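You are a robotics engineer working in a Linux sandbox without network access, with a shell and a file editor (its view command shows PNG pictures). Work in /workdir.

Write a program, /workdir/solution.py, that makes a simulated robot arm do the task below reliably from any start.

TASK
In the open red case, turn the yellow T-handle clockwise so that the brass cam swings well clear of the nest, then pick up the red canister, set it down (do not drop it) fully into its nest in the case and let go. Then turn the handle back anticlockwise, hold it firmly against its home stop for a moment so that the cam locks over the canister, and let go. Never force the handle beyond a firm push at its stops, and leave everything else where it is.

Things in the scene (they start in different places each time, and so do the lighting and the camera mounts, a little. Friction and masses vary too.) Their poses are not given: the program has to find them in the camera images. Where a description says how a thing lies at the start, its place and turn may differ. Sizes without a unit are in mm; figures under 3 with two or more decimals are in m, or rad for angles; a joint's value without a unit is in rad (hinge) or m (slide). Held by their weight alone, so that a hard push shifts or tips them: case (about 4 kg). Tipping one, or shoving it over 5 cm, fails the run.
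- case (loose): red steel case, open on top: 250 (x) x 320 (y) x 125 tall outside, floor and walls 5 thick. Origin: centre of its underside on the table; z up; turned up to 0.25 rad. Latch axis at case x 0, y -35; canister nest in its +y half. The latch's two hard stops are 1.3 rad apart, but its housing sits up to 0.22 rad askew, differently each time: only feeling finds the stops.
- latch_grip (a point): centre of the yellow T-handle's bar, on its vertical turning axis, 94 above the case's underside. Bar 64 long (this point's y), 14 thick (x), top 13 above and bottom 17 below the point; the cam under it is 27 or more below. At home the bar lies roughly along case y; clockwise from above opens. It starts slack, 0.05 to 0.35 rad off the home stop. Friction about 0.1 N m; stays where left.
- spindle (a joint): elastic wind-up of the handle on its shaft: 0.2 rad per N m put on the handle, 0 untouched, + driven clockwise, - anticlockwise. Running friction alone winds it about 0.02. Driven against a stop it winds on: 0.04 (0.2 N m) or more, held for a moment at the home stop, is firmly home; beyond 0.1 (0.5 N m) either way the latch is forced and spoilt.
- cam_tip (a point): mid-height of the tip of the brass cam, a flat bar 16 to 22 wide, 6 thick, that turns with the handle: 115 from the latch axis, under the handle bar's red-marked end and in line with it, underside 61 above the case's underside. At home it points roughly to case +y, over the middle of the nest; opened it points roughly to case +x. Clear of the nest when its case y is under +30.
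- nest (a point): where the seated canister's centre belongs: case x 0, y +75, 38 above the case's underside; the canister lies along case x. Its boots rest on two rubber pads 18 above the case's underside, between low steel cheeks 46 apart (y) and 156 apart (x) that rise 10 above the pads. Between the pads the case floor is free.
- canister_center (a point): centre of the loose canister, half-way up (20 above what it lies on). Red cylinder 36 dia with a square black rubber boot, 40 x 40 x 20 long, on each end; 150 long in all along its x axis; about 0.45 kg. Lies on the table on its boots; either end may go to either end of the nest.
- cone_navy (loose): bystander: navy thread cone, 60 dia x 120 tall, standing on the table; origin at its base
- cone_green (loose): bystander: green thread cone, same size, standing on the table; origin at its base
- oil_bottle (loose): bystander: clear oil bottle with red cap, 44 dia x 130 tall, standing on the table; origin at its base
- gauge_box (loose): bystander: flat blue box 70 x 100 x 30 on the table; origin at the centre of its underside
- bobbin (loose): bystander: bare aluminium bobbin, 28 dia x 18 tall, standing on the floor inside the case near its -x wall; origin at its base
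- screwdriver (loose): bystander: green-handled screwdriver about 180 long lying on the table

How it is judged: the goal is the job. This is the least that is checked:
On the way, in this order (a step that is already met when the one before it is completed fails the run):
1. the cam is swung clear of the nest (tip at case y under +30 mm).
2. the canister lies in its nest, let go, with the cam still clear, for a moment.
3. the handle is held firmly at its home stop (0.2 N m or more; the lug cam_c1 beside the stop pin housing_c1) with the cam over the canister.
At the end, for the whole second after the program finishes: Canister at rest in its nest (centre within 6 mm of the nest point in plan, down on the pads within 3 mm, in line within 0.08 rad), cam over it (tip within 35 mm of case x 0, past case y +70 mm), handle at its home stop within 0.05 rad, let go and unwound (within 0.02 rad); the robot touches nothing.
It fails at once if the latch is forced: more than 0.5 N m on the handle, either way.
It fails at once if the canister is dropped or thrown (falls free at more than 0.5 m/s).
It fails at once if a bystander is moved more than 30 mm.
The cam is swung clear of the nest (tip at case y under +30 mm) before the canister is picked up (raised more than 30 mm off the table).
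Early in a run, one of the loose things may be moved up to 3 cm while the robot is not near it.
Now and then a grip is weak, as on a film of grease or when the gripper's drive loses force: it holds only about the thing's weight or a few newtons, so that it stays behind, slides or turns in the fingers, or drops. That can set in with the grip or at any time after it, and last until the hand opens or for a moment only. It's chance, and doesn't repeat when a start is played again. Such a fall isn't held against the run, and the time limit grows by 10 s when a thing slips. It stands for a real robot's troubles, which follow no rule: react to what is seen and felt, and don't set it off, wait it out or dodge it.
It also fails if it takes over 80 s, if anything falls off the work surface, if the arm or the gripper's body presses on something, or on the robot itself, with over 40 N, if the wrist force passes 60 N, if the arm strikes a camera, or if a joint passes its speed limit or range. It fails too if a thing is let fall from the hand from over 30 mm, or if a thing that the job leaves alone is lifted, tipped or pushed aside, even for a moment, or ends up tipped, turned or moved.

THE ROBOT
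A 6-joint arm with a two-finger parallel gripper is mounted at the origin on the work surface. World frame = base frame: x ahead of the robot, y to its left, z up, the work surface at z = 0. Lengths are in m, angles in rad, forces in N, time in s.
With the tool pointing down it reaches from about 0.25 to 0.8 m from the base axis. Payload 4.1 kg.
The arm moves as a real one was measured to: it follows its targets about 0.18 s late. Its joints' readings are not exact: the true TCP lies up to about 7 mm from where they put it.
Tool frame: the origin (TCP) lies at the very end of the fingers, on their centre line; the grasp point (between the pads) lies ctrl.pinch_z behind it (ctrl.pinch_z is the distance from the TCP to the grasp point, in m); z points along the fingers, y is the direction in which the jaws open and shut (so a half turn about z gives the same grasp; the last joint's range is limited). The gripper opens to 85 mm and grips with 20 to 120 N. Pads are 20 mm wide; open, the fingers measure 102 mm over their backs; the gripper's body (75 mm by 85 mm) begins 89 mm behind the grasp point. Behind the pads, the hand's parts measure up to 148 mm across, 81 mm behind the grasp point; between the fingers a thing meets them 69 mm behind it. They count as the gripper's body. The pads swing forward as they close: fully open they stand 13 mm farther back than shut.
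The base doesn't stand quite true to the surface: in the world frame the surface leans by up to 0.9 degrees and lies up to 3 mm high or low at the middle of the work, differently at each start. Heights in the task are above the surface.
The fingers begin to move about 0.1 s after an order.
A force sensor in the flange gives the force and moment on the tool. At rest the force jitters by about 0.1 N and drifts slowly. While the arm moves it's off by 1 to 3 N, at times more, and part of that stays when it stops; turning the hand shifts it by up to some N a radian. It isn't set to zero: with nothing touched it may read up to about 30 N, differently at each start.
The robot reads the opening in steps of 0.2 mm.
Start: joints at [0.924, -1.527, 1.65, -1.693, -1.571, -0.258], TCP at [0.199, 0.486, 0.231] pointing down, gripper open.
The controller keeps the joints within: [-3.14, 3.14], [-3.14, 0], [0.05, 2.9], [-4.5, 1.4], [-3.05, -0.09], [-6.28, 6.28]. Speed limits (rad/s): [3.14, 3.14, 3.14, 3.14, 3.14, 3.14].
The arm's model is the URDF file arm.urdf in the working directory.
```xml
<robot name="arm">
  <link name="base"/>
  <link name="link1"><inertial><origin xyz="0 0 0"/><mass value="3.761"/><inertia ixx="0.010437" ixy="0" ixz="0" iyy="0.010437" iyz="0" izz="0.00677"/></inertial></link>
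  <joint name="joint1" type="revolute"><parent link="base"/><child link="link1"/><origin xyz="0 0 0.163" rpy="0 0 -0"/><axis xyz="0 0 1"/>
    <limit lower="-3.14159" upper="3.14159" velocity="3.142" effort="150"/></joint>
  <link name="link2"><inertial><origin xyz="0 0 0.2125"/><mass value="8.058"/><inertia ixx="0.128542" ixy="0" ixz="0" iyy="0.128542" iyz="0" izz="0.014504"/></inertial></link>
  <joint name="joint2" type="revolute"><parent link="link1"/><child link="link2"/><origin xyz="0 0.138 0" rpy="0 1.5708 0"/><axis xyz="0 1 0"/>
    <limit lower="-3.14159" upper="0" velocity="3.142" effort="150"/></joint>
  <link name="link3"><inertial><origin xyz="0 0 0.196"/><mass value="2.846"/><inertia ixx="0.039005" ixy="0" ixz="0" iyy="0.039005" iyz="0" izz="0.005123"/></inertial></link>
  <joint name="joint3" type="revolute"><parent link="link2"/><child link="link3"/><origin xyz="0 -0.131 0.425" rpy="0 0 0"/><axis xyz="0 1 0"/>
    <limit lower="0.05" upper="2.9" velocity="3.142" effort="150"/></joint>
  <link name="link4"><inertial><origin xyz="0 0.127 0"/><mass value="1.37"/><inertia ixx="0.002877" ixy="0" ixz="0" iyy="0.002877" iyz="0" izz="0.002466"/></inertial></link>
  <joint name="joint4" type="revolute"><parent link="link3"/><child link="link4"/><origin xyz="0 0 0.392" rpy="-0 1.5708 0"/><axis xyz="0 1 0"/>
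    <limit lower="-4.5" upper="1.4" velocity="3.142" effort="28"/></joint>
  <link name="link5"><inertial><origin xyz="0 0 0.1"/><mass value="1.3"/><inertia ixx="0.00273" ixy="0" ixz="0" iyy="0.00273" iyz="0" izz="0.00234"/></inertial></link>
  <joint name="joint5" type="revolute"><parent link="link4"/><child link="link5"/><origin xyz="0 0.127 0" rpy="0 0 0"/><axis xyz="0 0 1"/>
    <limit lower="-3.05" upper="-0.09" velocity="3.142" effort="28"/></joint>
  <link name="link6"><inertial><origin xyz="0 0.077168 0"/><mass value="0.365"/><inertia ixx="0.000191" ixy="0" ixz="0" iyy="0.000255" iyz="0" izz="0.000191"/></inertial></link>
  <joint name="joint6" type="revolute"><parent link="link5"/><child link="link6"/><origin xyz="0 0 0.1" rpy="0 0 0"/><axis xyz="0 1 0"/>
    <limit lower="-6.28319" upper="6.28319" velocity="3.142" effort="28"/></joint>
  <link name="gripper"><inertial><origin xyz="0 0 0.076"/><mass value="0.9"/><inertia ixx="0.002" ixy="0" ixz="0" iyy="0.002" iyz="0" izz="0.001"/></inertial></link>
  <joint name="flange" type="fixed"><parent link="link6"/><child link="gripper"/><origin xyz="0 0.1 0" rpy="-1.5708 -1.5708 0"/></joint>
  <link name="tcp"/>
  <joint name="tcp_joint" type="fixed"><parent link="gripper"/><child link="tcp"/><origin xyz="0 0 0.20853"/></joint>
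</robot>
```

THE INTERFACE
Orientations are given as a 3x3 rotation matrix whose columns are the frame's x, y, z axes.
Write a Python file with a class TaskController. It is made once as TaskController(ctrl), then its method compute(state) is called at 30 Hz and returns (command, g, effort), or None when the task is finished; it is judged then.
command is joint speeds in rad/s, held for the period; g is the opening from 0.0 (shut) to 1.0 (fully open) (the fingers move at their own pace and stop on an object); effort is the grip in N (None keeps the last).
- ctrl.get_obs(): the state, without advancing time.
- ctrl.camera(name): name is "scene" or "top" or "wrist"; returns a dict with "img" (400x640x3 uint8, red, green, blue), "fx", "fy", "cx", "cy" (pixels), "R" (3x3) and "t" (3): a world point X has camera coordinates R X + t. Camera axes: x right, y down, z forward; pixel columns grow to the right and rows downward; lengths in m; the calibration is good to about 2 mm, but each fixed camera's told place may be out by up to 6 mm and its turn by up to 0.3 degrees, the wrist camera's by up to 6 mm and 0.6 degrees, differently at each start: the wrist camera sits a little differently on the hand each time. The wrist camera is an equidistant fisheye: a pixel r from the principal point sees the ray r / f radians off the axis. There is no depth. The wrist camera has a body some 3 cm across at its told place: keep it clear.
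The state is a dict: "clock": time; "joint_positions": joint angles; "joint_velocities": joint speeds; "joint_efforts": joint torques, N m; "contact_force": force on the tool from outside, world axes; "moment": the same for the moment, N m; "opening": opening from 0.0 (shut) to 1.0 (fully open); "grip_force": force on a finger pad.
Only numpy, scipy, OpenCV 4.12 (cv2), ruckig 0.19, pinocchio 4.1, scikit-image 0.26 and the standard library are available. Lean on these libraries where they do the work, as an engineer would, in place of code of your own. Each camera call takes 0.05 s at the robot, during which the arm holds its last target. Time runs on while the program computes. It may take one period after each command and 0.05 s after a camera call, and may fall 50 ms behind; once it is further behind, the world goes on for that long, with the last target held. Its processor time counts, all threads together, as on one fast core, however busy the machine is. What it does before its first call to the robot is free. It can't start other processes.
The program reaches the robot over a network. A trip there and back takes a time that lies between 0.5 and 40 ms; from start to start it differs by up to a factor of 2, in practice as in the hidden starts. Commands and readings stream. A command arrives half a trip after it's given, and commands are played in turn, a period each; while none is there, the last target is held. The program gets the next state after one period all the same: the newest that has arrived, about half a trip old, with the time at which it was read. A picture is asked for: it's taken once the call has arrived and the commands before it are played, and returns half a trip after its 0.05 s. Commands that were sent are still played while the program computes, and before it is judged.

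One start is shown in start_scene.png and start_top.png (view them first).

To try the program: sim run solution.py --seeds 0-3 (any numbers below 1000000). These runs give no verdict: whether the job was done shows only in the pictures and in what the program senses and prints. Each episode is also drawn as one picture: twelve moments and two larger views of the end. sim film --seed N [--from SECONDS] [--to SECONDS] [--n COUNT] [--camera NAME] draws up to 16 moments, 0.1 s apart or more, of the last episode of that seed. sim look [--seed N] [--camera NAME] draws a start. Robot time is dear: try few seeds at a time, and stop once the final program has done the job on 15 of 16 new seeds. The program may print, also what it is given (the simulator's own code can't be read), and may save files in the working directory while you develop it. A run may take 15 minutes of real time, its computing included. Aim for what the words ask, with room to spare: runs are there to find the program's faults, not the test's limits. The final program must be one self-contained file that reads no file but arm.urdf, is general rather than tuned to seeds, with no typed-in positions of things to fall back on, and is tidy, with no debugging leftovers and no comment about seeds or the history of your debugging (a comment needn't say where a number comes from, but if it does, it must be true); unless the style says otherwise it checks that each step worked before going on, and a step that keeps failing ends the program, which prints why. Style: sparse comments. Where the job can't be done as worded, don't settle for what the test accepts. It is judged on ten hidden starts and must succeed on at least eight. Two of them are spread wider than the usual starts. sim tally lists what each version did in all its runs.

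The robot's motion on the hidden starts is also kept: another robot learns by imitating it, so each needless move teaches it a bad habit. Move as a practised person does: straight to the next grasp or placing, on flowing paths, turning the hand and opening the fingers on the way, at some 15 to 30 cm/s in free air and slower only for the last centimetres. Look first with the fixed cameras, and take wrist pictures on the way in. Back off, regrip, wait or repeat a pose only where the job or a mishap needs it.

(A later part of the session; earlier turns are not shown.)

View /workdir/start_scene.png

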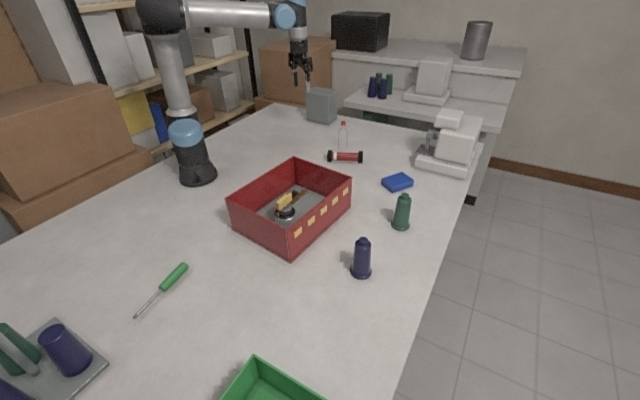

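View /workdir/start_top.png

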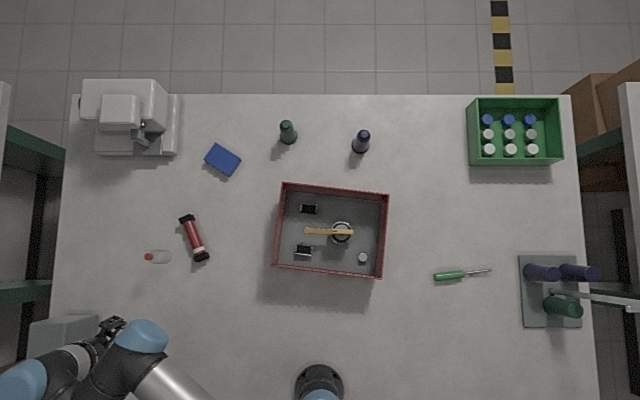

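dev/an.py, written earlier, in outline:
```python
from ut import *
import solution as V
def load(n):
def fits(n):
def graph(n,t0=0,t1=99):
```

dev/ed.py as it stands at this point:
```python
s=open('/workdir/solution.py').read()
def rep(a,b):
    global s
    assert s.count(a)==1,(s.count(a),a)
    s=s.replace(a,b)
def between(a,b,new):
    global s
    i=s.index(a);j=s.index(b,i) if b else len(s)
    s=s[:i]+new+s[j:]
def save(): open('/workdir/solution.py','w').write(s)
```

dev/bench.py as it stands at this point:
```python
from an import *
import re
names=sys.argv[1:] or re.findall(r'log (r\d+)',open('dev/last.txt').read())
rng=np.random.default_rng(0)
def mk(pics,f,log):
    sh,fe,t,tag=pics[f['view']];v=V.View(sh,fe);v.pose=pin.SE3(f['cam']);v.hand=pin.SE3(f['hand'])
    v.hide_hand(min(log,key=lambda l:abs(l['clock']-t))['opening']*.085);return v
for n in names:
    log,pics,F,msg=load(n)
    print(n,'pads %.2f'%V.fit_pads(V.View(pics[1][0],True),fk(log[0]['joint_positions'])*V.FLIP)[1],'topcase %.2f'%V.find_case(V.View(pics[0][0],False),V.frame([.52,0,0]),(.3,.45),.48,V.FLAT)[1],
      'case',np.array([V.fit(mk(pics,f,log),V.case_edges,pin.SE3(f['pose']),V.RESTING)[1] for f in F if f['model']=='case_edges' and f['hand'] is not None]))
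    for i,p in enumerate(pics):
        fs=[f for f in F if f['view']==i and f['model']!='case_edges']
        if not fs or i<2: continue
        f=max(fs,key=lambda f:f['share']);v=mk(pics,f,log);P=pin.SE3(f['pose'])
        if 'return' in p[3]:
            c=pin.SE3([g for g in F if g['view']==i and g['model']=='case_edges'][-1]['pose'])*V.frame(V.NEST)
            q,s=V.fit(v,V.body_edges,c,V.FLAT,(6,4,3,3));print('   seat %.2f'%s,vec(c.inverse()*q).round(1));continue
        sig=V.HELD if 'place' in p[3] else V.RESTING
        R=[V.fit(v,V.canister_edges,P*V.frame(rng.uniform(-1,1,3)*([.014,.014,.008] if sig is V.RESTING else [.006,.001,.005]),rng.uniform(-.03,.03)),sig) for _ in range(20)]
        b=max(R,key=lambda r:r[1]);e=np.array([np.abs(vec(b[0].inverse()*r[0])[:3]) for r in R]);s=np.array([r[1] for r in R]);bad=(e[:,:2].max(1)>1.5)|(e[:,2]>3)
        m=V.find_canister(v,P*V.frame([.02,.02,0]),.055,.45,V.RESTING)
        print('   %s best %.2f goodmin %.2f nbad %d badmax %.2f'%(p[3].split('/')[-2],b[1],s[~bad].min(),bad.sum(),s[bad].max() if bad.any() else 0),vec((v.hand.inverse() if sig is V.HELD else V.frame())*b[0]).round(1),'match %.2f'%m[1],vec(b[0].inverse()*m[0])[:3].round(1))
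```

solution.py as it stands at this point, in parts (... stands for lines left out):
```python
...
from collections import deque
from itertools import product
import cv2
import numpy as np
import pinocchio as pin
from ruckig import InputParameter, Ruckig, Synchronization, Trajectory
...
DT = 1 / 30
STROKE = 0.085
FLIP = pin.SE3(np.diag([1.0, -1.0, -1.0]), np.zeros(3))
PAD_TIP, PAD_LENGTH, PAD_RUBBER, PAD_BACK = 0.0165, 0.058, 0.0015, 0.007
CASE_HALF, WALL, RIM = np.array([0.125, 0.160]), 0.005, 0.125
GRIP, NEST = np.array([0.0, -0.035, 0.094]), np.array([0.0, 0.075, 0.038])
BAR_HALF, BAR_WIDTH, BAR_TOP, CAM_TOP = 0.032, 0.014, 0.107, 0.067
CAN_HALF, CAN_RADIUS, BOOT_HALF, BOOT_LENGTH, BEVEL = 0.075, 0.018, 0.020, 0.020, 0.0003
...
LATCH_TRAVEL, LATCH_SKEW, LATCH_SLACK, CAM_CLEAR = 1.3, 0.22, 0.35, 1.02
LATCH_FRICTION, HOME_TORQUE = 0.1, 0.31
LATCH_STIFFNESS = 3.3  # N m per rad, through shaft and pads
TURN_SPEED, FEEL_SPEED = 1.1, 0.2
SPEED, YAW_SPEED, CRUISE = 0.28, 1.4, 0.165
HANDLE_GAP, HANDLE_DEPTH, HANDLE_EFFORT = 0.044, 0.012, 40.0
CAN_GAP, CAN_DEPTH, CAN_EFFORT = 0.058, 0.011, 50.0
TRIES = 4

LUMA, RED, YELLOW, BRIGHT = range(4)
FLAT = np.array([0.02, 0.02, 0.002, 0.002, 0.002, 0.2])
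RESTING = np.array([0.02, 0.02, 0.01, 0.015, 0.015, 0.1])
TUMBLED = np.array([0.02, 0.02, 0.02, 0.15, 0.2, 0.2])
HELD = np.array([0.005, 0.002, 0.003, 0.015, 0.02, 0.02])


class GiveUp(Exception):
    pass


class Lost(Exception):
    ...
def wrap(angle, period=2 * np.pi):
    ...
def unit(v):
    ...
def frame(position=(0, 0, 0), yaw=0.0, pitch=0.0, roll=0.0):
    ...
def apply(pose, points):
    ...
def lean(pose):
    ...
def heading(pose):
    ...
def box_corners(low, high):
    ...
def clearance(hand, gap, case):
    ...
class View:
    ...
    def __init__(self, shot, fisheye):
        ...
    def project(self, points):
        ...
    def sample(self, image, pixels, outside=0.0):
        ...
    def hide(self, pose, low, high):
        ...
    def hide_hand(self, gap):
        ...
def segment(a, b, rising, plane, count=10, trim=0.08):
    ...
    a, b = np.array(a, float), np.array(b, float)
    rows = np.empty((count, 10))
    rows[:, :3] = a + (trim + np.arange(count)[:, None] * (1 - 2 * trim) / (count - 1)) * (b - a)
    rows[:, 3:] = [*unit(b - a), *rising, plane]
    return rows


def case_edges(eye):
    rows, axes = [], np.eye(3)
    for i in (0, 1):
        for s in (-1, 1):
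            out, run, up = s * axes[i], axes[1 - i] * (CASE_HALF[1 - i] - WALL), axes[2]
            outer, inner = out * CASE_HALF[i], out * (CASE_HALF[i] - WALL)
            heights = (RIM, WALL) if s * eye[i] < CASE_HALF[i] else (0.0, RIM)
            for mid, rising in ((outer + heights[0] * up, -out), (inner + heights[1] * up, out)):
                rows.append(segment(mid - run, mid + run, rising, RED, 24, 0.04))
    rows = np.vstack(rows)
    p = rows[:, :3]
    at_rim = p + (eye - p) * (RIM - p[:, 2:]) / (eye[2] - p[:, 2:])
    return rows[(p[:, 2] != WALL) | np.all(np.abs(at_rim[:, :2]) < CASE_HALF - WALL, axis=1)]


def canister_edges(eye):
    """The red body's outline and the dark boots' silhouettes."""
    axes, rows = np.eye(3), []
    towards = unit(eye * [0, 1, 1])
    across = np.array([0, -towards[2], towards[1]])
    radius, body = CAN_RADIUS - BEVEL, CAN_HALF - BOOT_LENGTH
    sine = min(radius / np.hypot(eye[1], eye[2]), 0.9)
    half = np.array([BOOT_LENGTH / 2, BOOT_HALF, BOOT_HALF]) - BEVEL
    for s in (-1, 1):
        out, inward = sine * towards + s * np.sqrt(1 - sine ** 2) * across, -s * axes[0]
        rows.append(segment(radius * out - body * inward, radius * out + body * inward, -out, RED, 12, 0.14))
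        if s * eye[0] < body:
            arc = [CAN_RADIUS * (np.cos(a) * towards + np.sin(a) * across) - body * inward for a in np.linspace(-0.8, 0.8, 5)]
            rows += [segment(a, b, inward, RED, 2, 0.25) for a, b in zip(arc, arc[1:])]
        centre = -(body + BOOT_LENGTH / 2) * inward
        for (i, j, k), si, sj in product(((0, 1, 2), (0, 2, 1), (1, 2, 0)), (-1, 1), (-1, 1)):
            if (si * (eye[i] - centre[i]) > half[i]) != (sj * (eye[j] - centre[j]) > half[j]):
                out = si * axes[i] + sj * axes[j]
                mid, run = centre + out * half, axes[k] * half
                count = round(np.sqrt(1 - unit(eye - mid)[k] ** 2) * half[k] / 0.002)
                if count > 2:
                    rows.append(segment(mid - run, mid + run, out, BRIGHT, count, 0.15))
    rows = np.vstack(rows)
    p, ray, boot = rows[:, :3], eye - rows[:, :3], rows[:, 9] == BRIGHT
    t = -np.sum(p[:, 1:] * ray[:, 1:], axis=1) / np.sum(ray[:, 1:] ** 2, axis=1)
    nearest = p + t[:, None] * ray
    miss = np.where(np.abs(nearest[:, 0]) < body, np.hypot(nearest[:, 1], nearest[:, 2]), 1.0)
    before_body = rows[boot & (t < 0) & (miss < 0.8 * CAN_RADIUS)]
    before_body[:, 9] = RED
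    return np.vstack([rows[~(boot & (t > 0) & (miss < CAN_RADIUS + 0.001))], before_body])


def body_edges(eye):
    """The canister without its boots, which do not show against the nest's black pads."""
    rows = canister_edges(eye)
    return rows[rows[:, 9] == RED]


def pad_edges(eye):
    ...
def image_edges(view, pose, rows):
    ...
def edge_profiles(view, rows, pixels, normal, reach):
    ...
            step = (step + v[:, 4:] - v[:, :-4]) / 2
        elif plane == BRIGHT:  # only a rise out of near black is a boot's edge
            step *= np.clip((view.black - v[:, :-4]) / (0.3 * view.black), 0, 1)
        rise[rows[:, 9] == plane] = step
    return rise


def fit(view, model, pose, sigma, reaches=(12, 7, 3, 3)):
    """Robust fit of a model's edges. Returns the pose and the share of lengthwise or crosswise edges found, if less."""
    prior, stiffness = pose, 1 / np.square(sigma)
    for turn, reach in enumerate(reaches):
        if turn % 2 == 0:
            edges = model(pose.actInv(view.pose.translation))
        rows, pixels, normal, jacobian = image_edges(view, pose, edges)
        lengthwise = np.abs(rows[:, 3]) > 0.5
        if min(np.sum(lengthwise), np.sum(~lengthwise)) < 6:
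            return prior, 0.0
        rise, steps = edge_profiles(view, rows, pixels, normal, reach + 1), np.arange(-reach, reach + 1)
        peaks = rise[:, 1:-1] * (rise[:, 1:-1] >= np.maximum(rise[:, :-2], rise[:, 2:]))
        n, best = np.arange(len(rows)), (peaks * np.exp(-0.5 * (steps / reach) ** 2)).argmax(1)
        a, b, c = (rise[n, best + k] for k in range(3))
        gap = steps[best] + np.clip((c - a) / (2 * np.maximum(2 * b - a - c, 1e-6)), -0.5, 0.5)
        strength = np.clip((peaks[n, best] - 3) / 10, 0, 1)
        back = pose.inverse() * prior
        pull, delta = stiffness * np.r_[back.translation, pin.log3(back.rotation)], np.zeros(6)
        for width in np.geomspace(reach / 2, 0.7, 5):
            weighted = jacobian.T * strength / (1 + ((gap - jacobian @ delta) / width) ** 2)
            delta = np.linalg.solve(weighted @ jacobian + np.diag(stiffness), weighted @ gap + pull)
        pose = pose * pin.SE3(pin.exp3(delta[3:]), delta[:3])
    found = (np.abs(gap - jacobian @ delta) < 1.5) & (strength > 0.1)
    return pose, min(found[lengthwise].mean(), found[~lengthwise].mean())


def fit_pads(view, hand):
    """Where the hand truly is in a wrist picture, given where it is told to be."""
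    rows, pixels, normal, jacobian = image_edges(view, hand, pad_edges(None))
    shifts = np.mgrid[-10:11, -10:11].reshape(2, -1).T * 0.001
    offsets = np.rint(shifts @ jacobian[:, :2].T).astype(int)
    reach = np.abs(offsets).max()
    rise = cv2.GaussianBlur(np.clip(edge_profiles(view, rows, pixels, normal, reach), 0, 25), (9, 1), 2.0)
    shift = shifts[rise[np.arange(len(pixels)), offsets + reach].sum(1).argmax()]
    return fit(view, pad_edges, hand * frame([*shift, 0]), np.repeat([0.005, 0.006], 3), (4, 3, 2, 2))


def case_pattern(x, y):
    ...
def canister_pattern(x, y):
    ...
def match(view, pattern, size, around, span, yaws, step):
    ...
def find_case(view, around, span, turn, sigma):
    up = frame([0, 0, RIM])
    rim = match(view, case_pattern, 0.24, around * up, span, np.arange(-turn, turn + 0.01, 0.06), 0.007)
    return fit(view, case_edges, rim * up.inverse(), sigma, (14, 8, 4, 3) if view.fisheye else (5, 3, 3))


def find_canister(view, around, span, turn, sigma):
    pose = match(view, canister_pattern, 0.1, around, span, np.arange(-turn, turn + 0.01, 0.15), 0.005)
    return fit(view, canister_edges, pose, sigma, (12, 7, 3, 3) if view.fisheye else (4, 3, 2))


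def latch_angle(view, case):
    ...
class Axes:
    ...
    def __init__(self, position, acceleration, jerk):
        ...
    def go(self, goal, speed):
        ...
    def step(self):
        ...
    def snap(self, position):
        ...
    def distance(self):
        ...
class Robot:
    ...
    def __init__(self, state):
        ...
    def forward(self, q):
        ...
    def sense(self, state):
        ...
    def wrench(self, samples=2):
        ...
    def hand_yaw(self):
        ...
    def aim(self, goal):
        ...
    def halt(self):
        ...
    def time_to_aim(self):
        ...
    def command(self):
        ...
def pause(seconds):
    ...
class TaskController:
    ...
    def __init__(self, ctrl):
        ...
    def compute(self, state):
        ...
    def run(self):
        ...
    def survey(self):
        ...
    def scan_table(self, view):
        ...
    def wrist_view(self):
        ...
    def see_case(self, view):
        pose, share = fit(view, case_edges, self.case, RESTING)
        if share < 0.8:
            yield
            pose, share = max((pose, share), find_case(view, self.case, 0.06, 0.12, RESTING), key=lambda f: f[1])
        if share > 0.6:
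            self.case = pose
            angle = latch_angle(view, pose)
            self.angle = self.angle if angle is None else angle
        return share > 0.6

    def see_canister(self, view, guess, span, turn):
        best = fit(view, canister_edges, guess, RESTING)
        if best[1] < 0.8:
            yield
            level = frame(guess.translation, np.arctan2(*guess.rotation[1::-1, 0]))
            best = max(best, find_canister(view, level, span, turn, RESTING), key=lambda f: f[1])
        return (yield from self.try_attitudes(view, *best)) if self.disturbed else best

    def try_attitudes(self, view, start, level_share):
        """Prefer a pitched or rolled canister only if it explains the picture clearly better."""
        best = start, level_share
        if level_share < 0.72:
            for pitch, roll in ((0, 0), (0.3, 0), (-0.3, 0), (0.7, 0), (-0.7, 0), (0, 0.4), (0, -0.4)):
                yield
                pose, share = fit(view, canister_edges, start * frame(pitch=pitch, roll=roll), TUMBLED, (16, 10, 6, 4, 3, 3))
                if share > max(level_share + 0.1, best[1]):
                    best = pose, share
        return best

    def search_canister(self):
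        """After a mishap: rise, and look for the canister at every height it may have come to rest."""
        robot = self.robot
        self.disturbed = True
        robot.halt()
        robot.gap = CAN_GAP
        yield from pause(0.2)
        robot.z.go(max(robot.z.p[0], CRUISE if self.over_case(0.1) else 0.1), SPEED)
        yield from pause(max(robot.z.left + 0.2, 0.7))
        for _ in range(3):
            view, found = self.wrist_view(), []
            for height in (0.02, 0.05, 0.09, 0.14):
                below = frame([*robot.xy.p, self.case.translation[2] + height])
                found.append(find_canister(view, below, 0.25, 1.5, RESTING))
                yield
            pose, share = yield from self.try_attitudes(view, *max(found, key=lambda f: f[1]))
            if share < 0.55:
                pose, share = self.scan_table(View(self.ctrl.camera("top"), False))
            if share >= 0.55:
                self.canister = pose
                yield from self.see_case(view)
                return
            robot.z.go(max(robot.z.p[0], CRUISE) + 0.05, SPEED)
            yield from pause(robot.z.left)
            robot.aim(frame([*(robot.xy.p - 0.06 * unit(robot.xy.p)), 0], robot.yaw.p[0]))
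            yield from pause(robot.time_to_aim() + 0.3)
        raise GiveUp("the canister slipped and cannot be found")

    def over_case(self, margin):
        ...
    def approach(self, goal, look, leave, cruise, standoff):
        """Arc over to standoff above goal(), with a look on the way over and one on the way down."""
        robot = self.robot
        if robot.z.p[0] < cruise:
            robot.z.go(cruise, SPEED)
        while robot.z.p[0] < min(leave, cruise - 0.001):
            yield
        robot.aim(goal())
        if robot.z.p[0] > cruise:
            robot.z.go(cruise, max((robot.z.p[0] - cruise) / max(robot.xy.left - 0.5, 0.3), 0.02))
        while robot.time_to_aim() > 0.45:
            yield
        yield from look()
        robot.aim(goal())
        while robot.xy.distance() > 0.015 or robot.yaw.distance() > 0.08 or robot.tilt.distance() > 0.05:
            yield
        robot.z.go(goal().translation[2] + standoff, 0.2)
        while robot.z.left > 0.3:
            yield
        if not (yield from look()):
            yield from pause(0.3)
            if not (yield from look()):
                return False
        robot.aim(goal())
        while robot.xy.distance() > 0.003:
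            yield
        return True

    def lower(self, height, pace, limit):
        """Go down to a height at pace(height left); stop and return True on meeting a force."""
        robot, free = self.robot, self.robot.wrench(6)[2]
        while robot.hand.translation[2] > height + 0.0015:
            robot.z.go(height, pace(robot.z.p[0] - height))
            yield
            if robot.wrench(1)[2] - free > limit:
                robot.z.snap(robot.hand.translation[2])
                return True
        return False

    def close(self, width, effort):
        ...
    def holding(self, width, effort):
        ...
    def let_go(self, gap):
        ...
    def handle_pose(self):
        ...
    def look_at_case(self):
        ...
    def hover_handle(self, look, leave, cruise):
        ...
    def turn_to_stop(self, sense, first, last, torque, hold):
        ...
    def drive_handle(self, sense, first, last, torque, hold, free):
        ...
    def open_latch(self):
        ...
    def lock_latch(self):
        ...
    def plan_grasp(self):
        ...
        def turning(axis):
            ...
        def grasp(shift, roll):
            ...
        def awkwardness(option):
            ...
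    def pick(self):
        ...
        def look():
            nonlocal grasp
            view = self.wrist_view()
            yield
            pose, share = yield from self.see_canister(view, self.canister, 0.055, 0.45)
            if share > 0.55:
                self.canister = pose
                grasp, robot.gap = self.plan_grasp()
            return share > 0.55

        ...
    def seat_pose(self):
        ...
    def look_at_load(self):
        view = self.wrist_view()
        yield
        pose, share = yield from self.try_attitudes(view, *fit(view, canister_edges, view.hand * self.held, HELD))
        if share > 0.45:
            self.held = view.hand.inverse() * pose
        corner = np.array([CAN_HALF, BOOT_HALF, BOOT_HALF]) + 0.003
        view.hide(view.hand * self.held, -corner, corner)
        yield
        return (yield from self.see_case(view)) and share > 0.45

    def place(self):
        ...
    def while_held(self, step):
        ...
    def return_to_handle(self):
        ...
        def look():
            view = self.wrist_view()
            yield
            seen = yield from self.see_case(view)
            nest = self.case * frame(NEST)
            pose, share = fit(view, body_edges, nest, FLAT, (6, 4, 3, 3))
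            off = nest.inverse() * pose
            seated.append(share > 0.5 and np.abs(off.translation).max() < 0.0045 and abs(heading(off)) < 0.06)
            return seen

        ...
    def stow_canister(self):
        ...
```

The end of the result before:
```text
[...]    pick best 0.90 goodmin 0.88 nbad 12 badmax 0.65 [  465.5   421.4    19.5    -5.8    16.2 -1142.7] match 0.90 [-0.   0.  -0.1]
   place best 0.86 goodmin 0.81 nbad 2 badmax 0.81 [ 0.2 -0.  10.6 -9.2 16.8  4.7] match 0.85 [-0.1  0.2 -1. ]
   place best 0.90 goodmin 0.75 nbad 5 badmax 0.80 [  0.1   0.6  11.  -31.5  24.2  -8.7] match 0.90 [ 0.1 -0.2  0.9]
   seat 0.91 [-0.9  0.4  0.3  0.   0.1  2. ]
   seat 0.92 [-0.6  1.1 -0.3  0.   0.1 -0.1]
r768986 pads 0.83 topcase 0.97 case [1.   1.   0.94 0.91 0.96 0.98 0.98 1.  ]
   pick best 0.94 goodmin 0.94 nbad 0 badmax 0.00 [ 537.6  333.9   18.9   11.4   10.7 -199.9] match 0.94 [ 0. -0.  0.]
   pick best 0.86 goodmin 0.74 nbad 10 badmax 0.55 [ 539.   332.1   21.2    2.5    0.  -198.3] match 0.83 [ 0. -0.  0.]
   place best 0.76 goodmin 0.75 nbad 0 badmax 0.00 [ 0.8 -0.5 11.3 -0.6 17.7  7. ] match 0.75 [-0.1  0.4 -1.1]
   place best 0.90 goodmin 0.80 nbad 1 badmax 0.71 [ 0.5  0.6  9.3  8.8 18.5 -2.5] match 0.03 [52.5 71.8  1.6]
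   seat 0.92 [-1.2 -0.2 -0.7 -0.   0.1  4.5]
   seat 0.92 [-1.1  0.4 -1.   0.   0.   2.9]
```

```bash
cd /workdir; python - <<'E'
import sys;sys.path.insert(0,'dev')
from an import *
tile(views('r312063',[2,7],1.5)+views('r524804',[5,6],1.5),2)
E
```

View /workdir/dev/m.png

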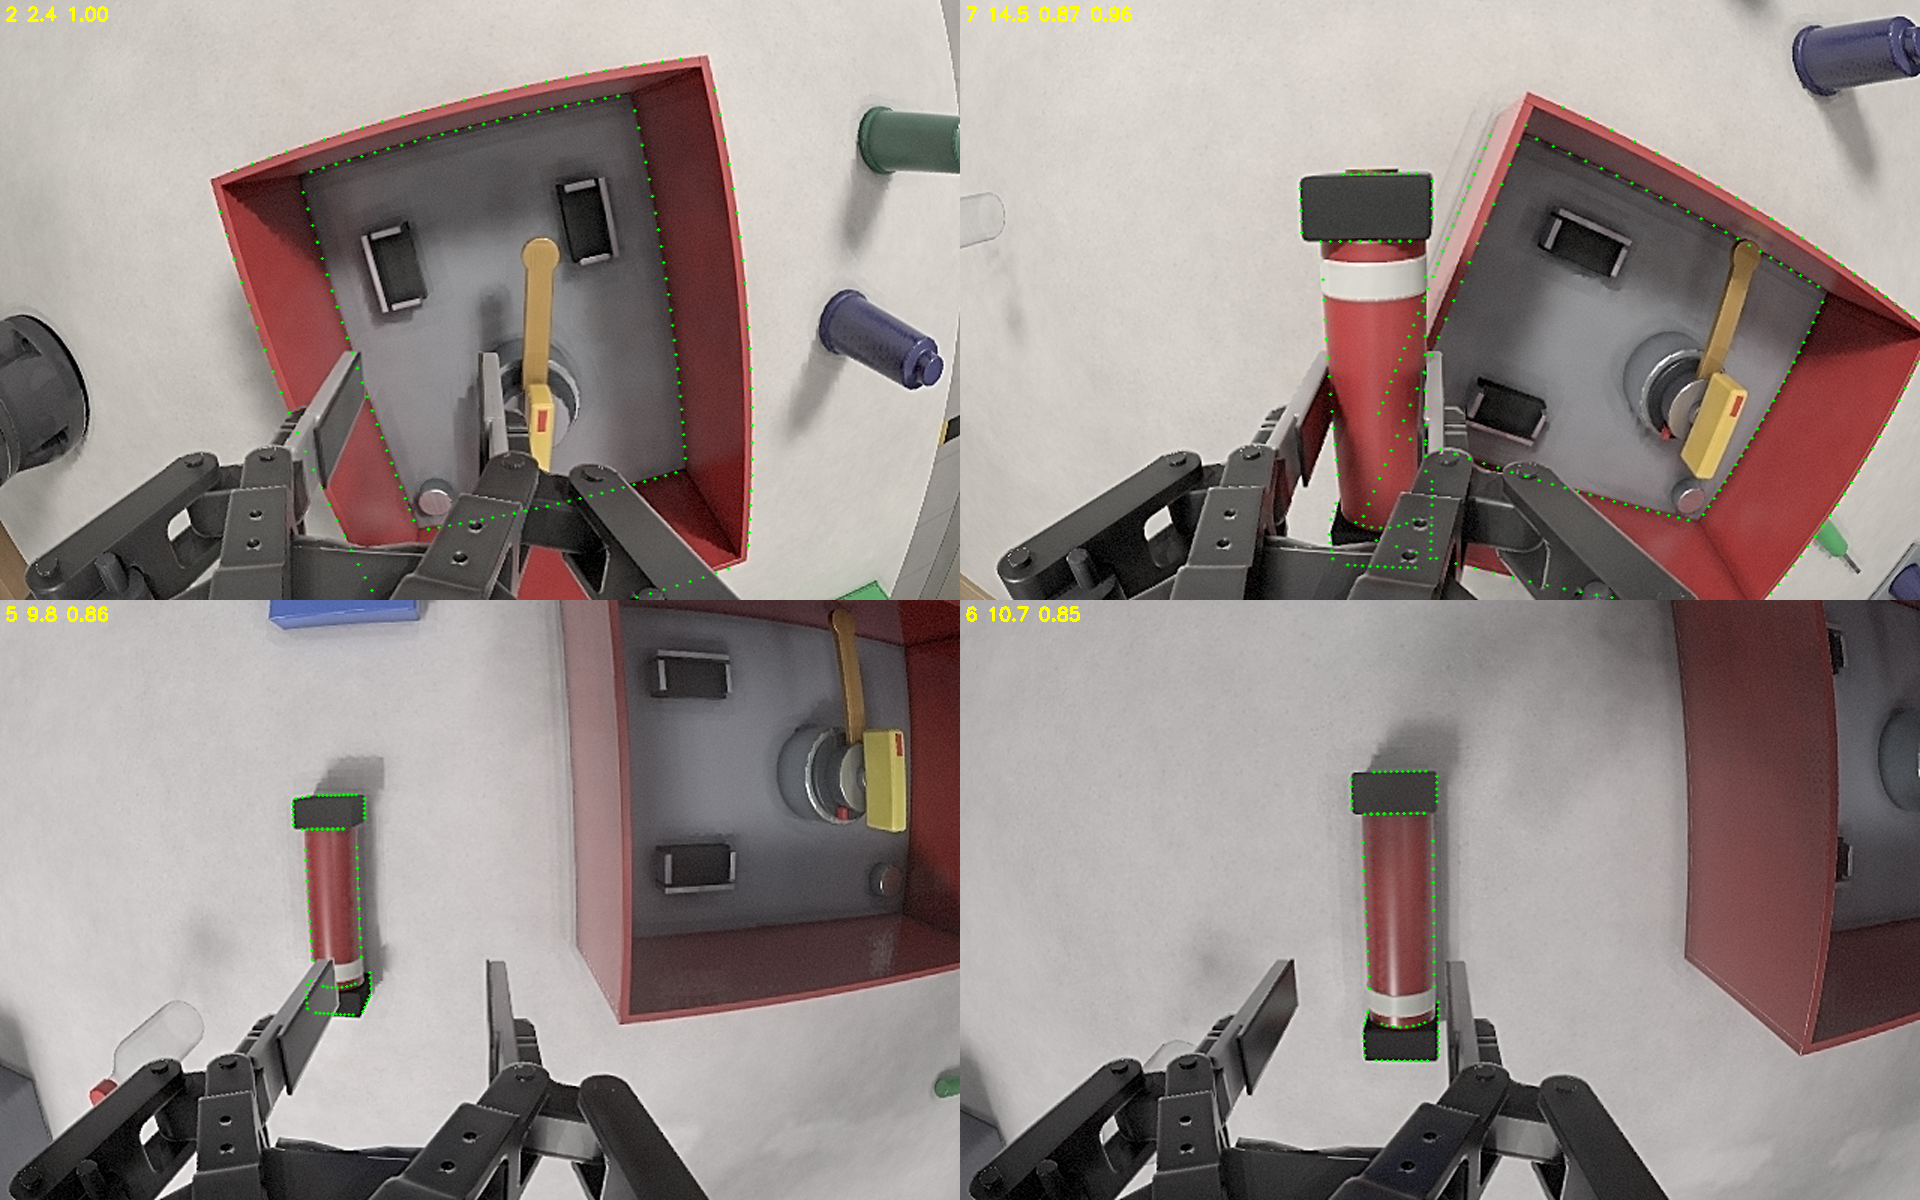

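```bash
cd /workdir/dev; cat > edit3.py <<'E'
from ed import *
rep("def fit(view, model, pose, sigma, reaches=(12, 7, 3, 3)):","def fit(view, model, pose, sigma, reaches=(5, 3, 3)):")
rep("def fit_pads(",'''def better(*fits):
    return max(fits, key=lambda f: f[1])


def settle(view, model, pose, sigma):
    """Fit from a rough pose, trying wider searches and shifted starts until the edges agree."""
    best = fit(view, model, pose, sigma)
    for x, y, reach in ((0, 0, 14), (1, 0, 7), (-1, 0, 7), (0, 1, 7), (0, -1, 7)):
        if best[1] < 0.88:
            best = better(best, fit(view, model, pose * frame([0.007 * x, 0.007 * y, 0]), sigma, (reach, reach // 2 + 1, 3, 3)))
    return best


def fit_pads(''')
rep("return fit(view, case_edges, rim * up.inverse(), sigma, (14, 8, 4, 3) if view.fisheye else (5, 3, 3))","return settle(view, case_edges, rim * up.inverse(), sigma)")
rep("return fit(view, canister_edges, pose, sigma, (12, 7, 3, 3) if view.fisheye else (4, 3, 2))","return settle(view, canister_edges, pose, sigma)")
rep('''        pose, share = fit(view, case_edges, self.case, RESTING)
        if share < 0.8:
            yield
            pose, share = max((pose, share), find_case(view, self.case, 0.06, 0.12, RESTING), key=lambda f: f[1])''','''        pose, share = settle(view, case_edges, self.case, RESTING)
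        if share < 0.8:
            yield
            pose, share = better((pose, share), find_case(view, self.case, 0.06, 0.12, RESTING))''')
rep("best = fit(view, canister_edges, guess, RESTING)","best = settle(view, canister_edges, guess, RESTING)")
rep("best = max(best, find_canister(view, level, span, turn, RESTING), key=lambda f: f[1])","best = better(best, find_canister(view, level, 0.055, 0.45, RESTING))")
rep("def see_canister(self, view, guess, span, turn):","def see_canister(self, view, guess):")
rep("self.see_canister(view, self.canister, 0.055, 0.45)","self.see_canister(view, self.canister)")
rep("*max(found, key=lambda f: f[1]))","*better(*found))")
rep("HELD = np.array([0.005, 0.002, 0.003, 0.015, 0.02, 0.02])","HELD = np.array([0.002, 0.001, 0.001, 0.005, 0.005, 0.01])")
rep("        pose, share = yield from self.try_attitudes(view, *fit(view, canister_edges, view.hand * self.held, HELD))\n",'''        best = fit(view, canister_edges, view.hand * self.held, HELD)
        if best[1] < 0.65:
            best = better(best, settle(view, canister_edges, view.hand * self.held, RESTING))
        pose, share = yield from self.try_attitudes(view, *best)
''')
rep("if level_share < 0.72:","if level_share < 0.65:")
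rep('''        yield from look()
        robot.aim(goal())
        while robot.xy.distance() > 0.015''','''        if not (yield from look()):
            yield from pause(0.5)
            if not (yield from look()):
                return False
        robot.aim(goal())
        while robot.xy.distance() > 0.015''')
between("        while robot.time_to_aim() > 0.45:","    def lower(",'''        while robot.time_to_aim() > 0.45:
            yield
        if not (yield from self.insist(look)):
            return False
        robot.aim(goal())
        while robot.xy.distance() > 0.015 or robot.yaw.distance() > 0.08 or robot.tilt.distance() > 0.05:
            yield
        robot.z.go(goal().translation[2] + standoff, 0.2)
        while robot.z.left > 0.3:
            yield
        if not (yield from self.insist(look)):
            return False
        robot.aim(goal())
        while robot.xy.distance() > 0.003:
            yield
        return True

    def insist(self, look):
        """Look; if that shows nothing, look once more with the arm at rest."""
        if (yield from look()):
            return True
        yield from pause(0.5)
        return (yield from look())

''')
rep("pose, share = fit(view, body_edges, nest, FLAT, (6, 4, 3, 3))","pose, share = fit(view, body_edges, nest, FLAT)")
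rep("share > 0.5 and np.abs(off.translation).max() < 0.0045 and abs(heading(off)) < 0.06","share > 0.6 and np.abs(off.translation).max() < 0.004 and abs(heading(off)) < 0.05")
save()
E
python edit3.py; cd ..; cat > dev/bench2.py <<'E'
from an import *
import re
names=sys.argv[1:] or re.findall(r'log (r\d+)',open('dev/last.txt').read())
rng=np.random.default_rng(0)
def mk(pics,f,log):
    sh,fe,t,tag=pics[f['view']];v=V.View(sh,fe);v.pose=pin.SE3(f['cam']);v.hand=pin.SE3(f['hand'])
    v.hide_hand(min(log,key=lambda l:abs(l['clock']-t))['opening']*.085);return v
def drive(g):
    try:
        while True: next(g)
    except StopIteration as e: return e.value
c=V.TaskController.__new__(V.TaskController);c.disturbed=False;c.angle=0
for n in names:
    log,pics,F,msg=load(n);o=[n]
    for i,mod,amp in((2,'case_edges',.04),(3,'case_edges',.005),(5,'canister_edges',.04),(6,'canister_edges',.008)):
        f=max([f for f in F if f['view']==i and f['model']==mod],key=lambda f:f['share']);v=mk(pics,f,log);P=pin.SE3(f['pose']);R=[];t=time.process_time()
        for k in range(20):
            g=P*V.frame(rng.uniform(-1,1,3)*[amp,amp,min(amp,.012)],rng.uniform(-1,1)*amp*3)
            if mod=='case_edges':
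                c.case=g;ok=drive(c.see_case(v));R.append((c.case,V.fit(v,V.case_edges,c.case,V.RESTING)[1]*ok))
            else: R.append(drive(c.see_canister(v,g)))
        b=max(R,key=lambda r:r[1]);e=np.array([np.abs(vec(b[0].inverse()*r[0])[:3]) for r in R]);s=np.array([r[1] for r in R]);bad=(e[:,:2].max(1)>2)|(e[:,2]>4)
        o.append('| v%d min %.2f bad %d (%.2f) %.0fms'%(i,s[~bad].min(),bad.sum(),s[bad].max() if bad.any() else 0,(time.process_time()-t)*50))
    print(*o)
E
python dev/bench2.py
```

```text
r319021 | v2 min 1.00 bad 0 (0.00) 35ms | v3 min 1.00 bad 0 (0.00) 10ms | v5 min 0.95 bad 0 (0.00) 33ms | v6 min 0.93 bad 0 (0.00) 7ms
r524804 | v2 min 0.99 bad 0 (0.00) 26ms | v3 min 0.98 bad 0 (0.00) 8ms | v5 min 0.73 bad 1 (0.76) 63ms | v6 min 0.71 bad 0 (0.00) 45ms
r105622 | v2 min 1.00 bad 9 (1.00) 27ms | v3 min 1.00 bad 0 (0.00) 7ms | v5 min 0.89 bad 0 (0.00) 27ms | v6 min 0.81 bad 0 (0.00) 30ms
r312063 | v2 min 1.00 bad 0 (0.00) 44ms | v3 min 1.00 bad 0 (0.00) 11ms | v5 min 0.93 bad 0 (0.00) 37ms | v6 min 0.86 bad 0 (0.00) 24ms
r299943 | v2 min 1.00 bad 0 (0.00) 20ms | v3 min 1.00 bad 0 (0.00) 7ms | v5 min 0.88 bad 0 (0.00) 22ms | v6 min 0.91 bad 0 (0.00) 8ms
r056087 | v2 min 1.00 bad 0 (0.00) 24ms | v3 min 1.00 bad 0 (0.00) 6ms | v5 min 1.00 bad 0 (0.00) 26ms | v6 min 0.80 bad 0 (0.00) 19ms
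r018570 | v2 min 1.00 bad 0 (0.00) 38ms | v3 min 1.00 bad 0 (0.00) 11ms | v5 min 0.90 bad 0 (0.00) 43ms | v6 min 0.88 bad 0 (0.00) 8ms
r768986 | v2 min 1.00 bad 0 (0.00) 29ms | v3 min 1.00 bad 0 (0.00) 11ms | v5 min 0.94 bad 0 (0.00) 41ms | v6 min 0.83 bad 0 (0.00) 33ms
```

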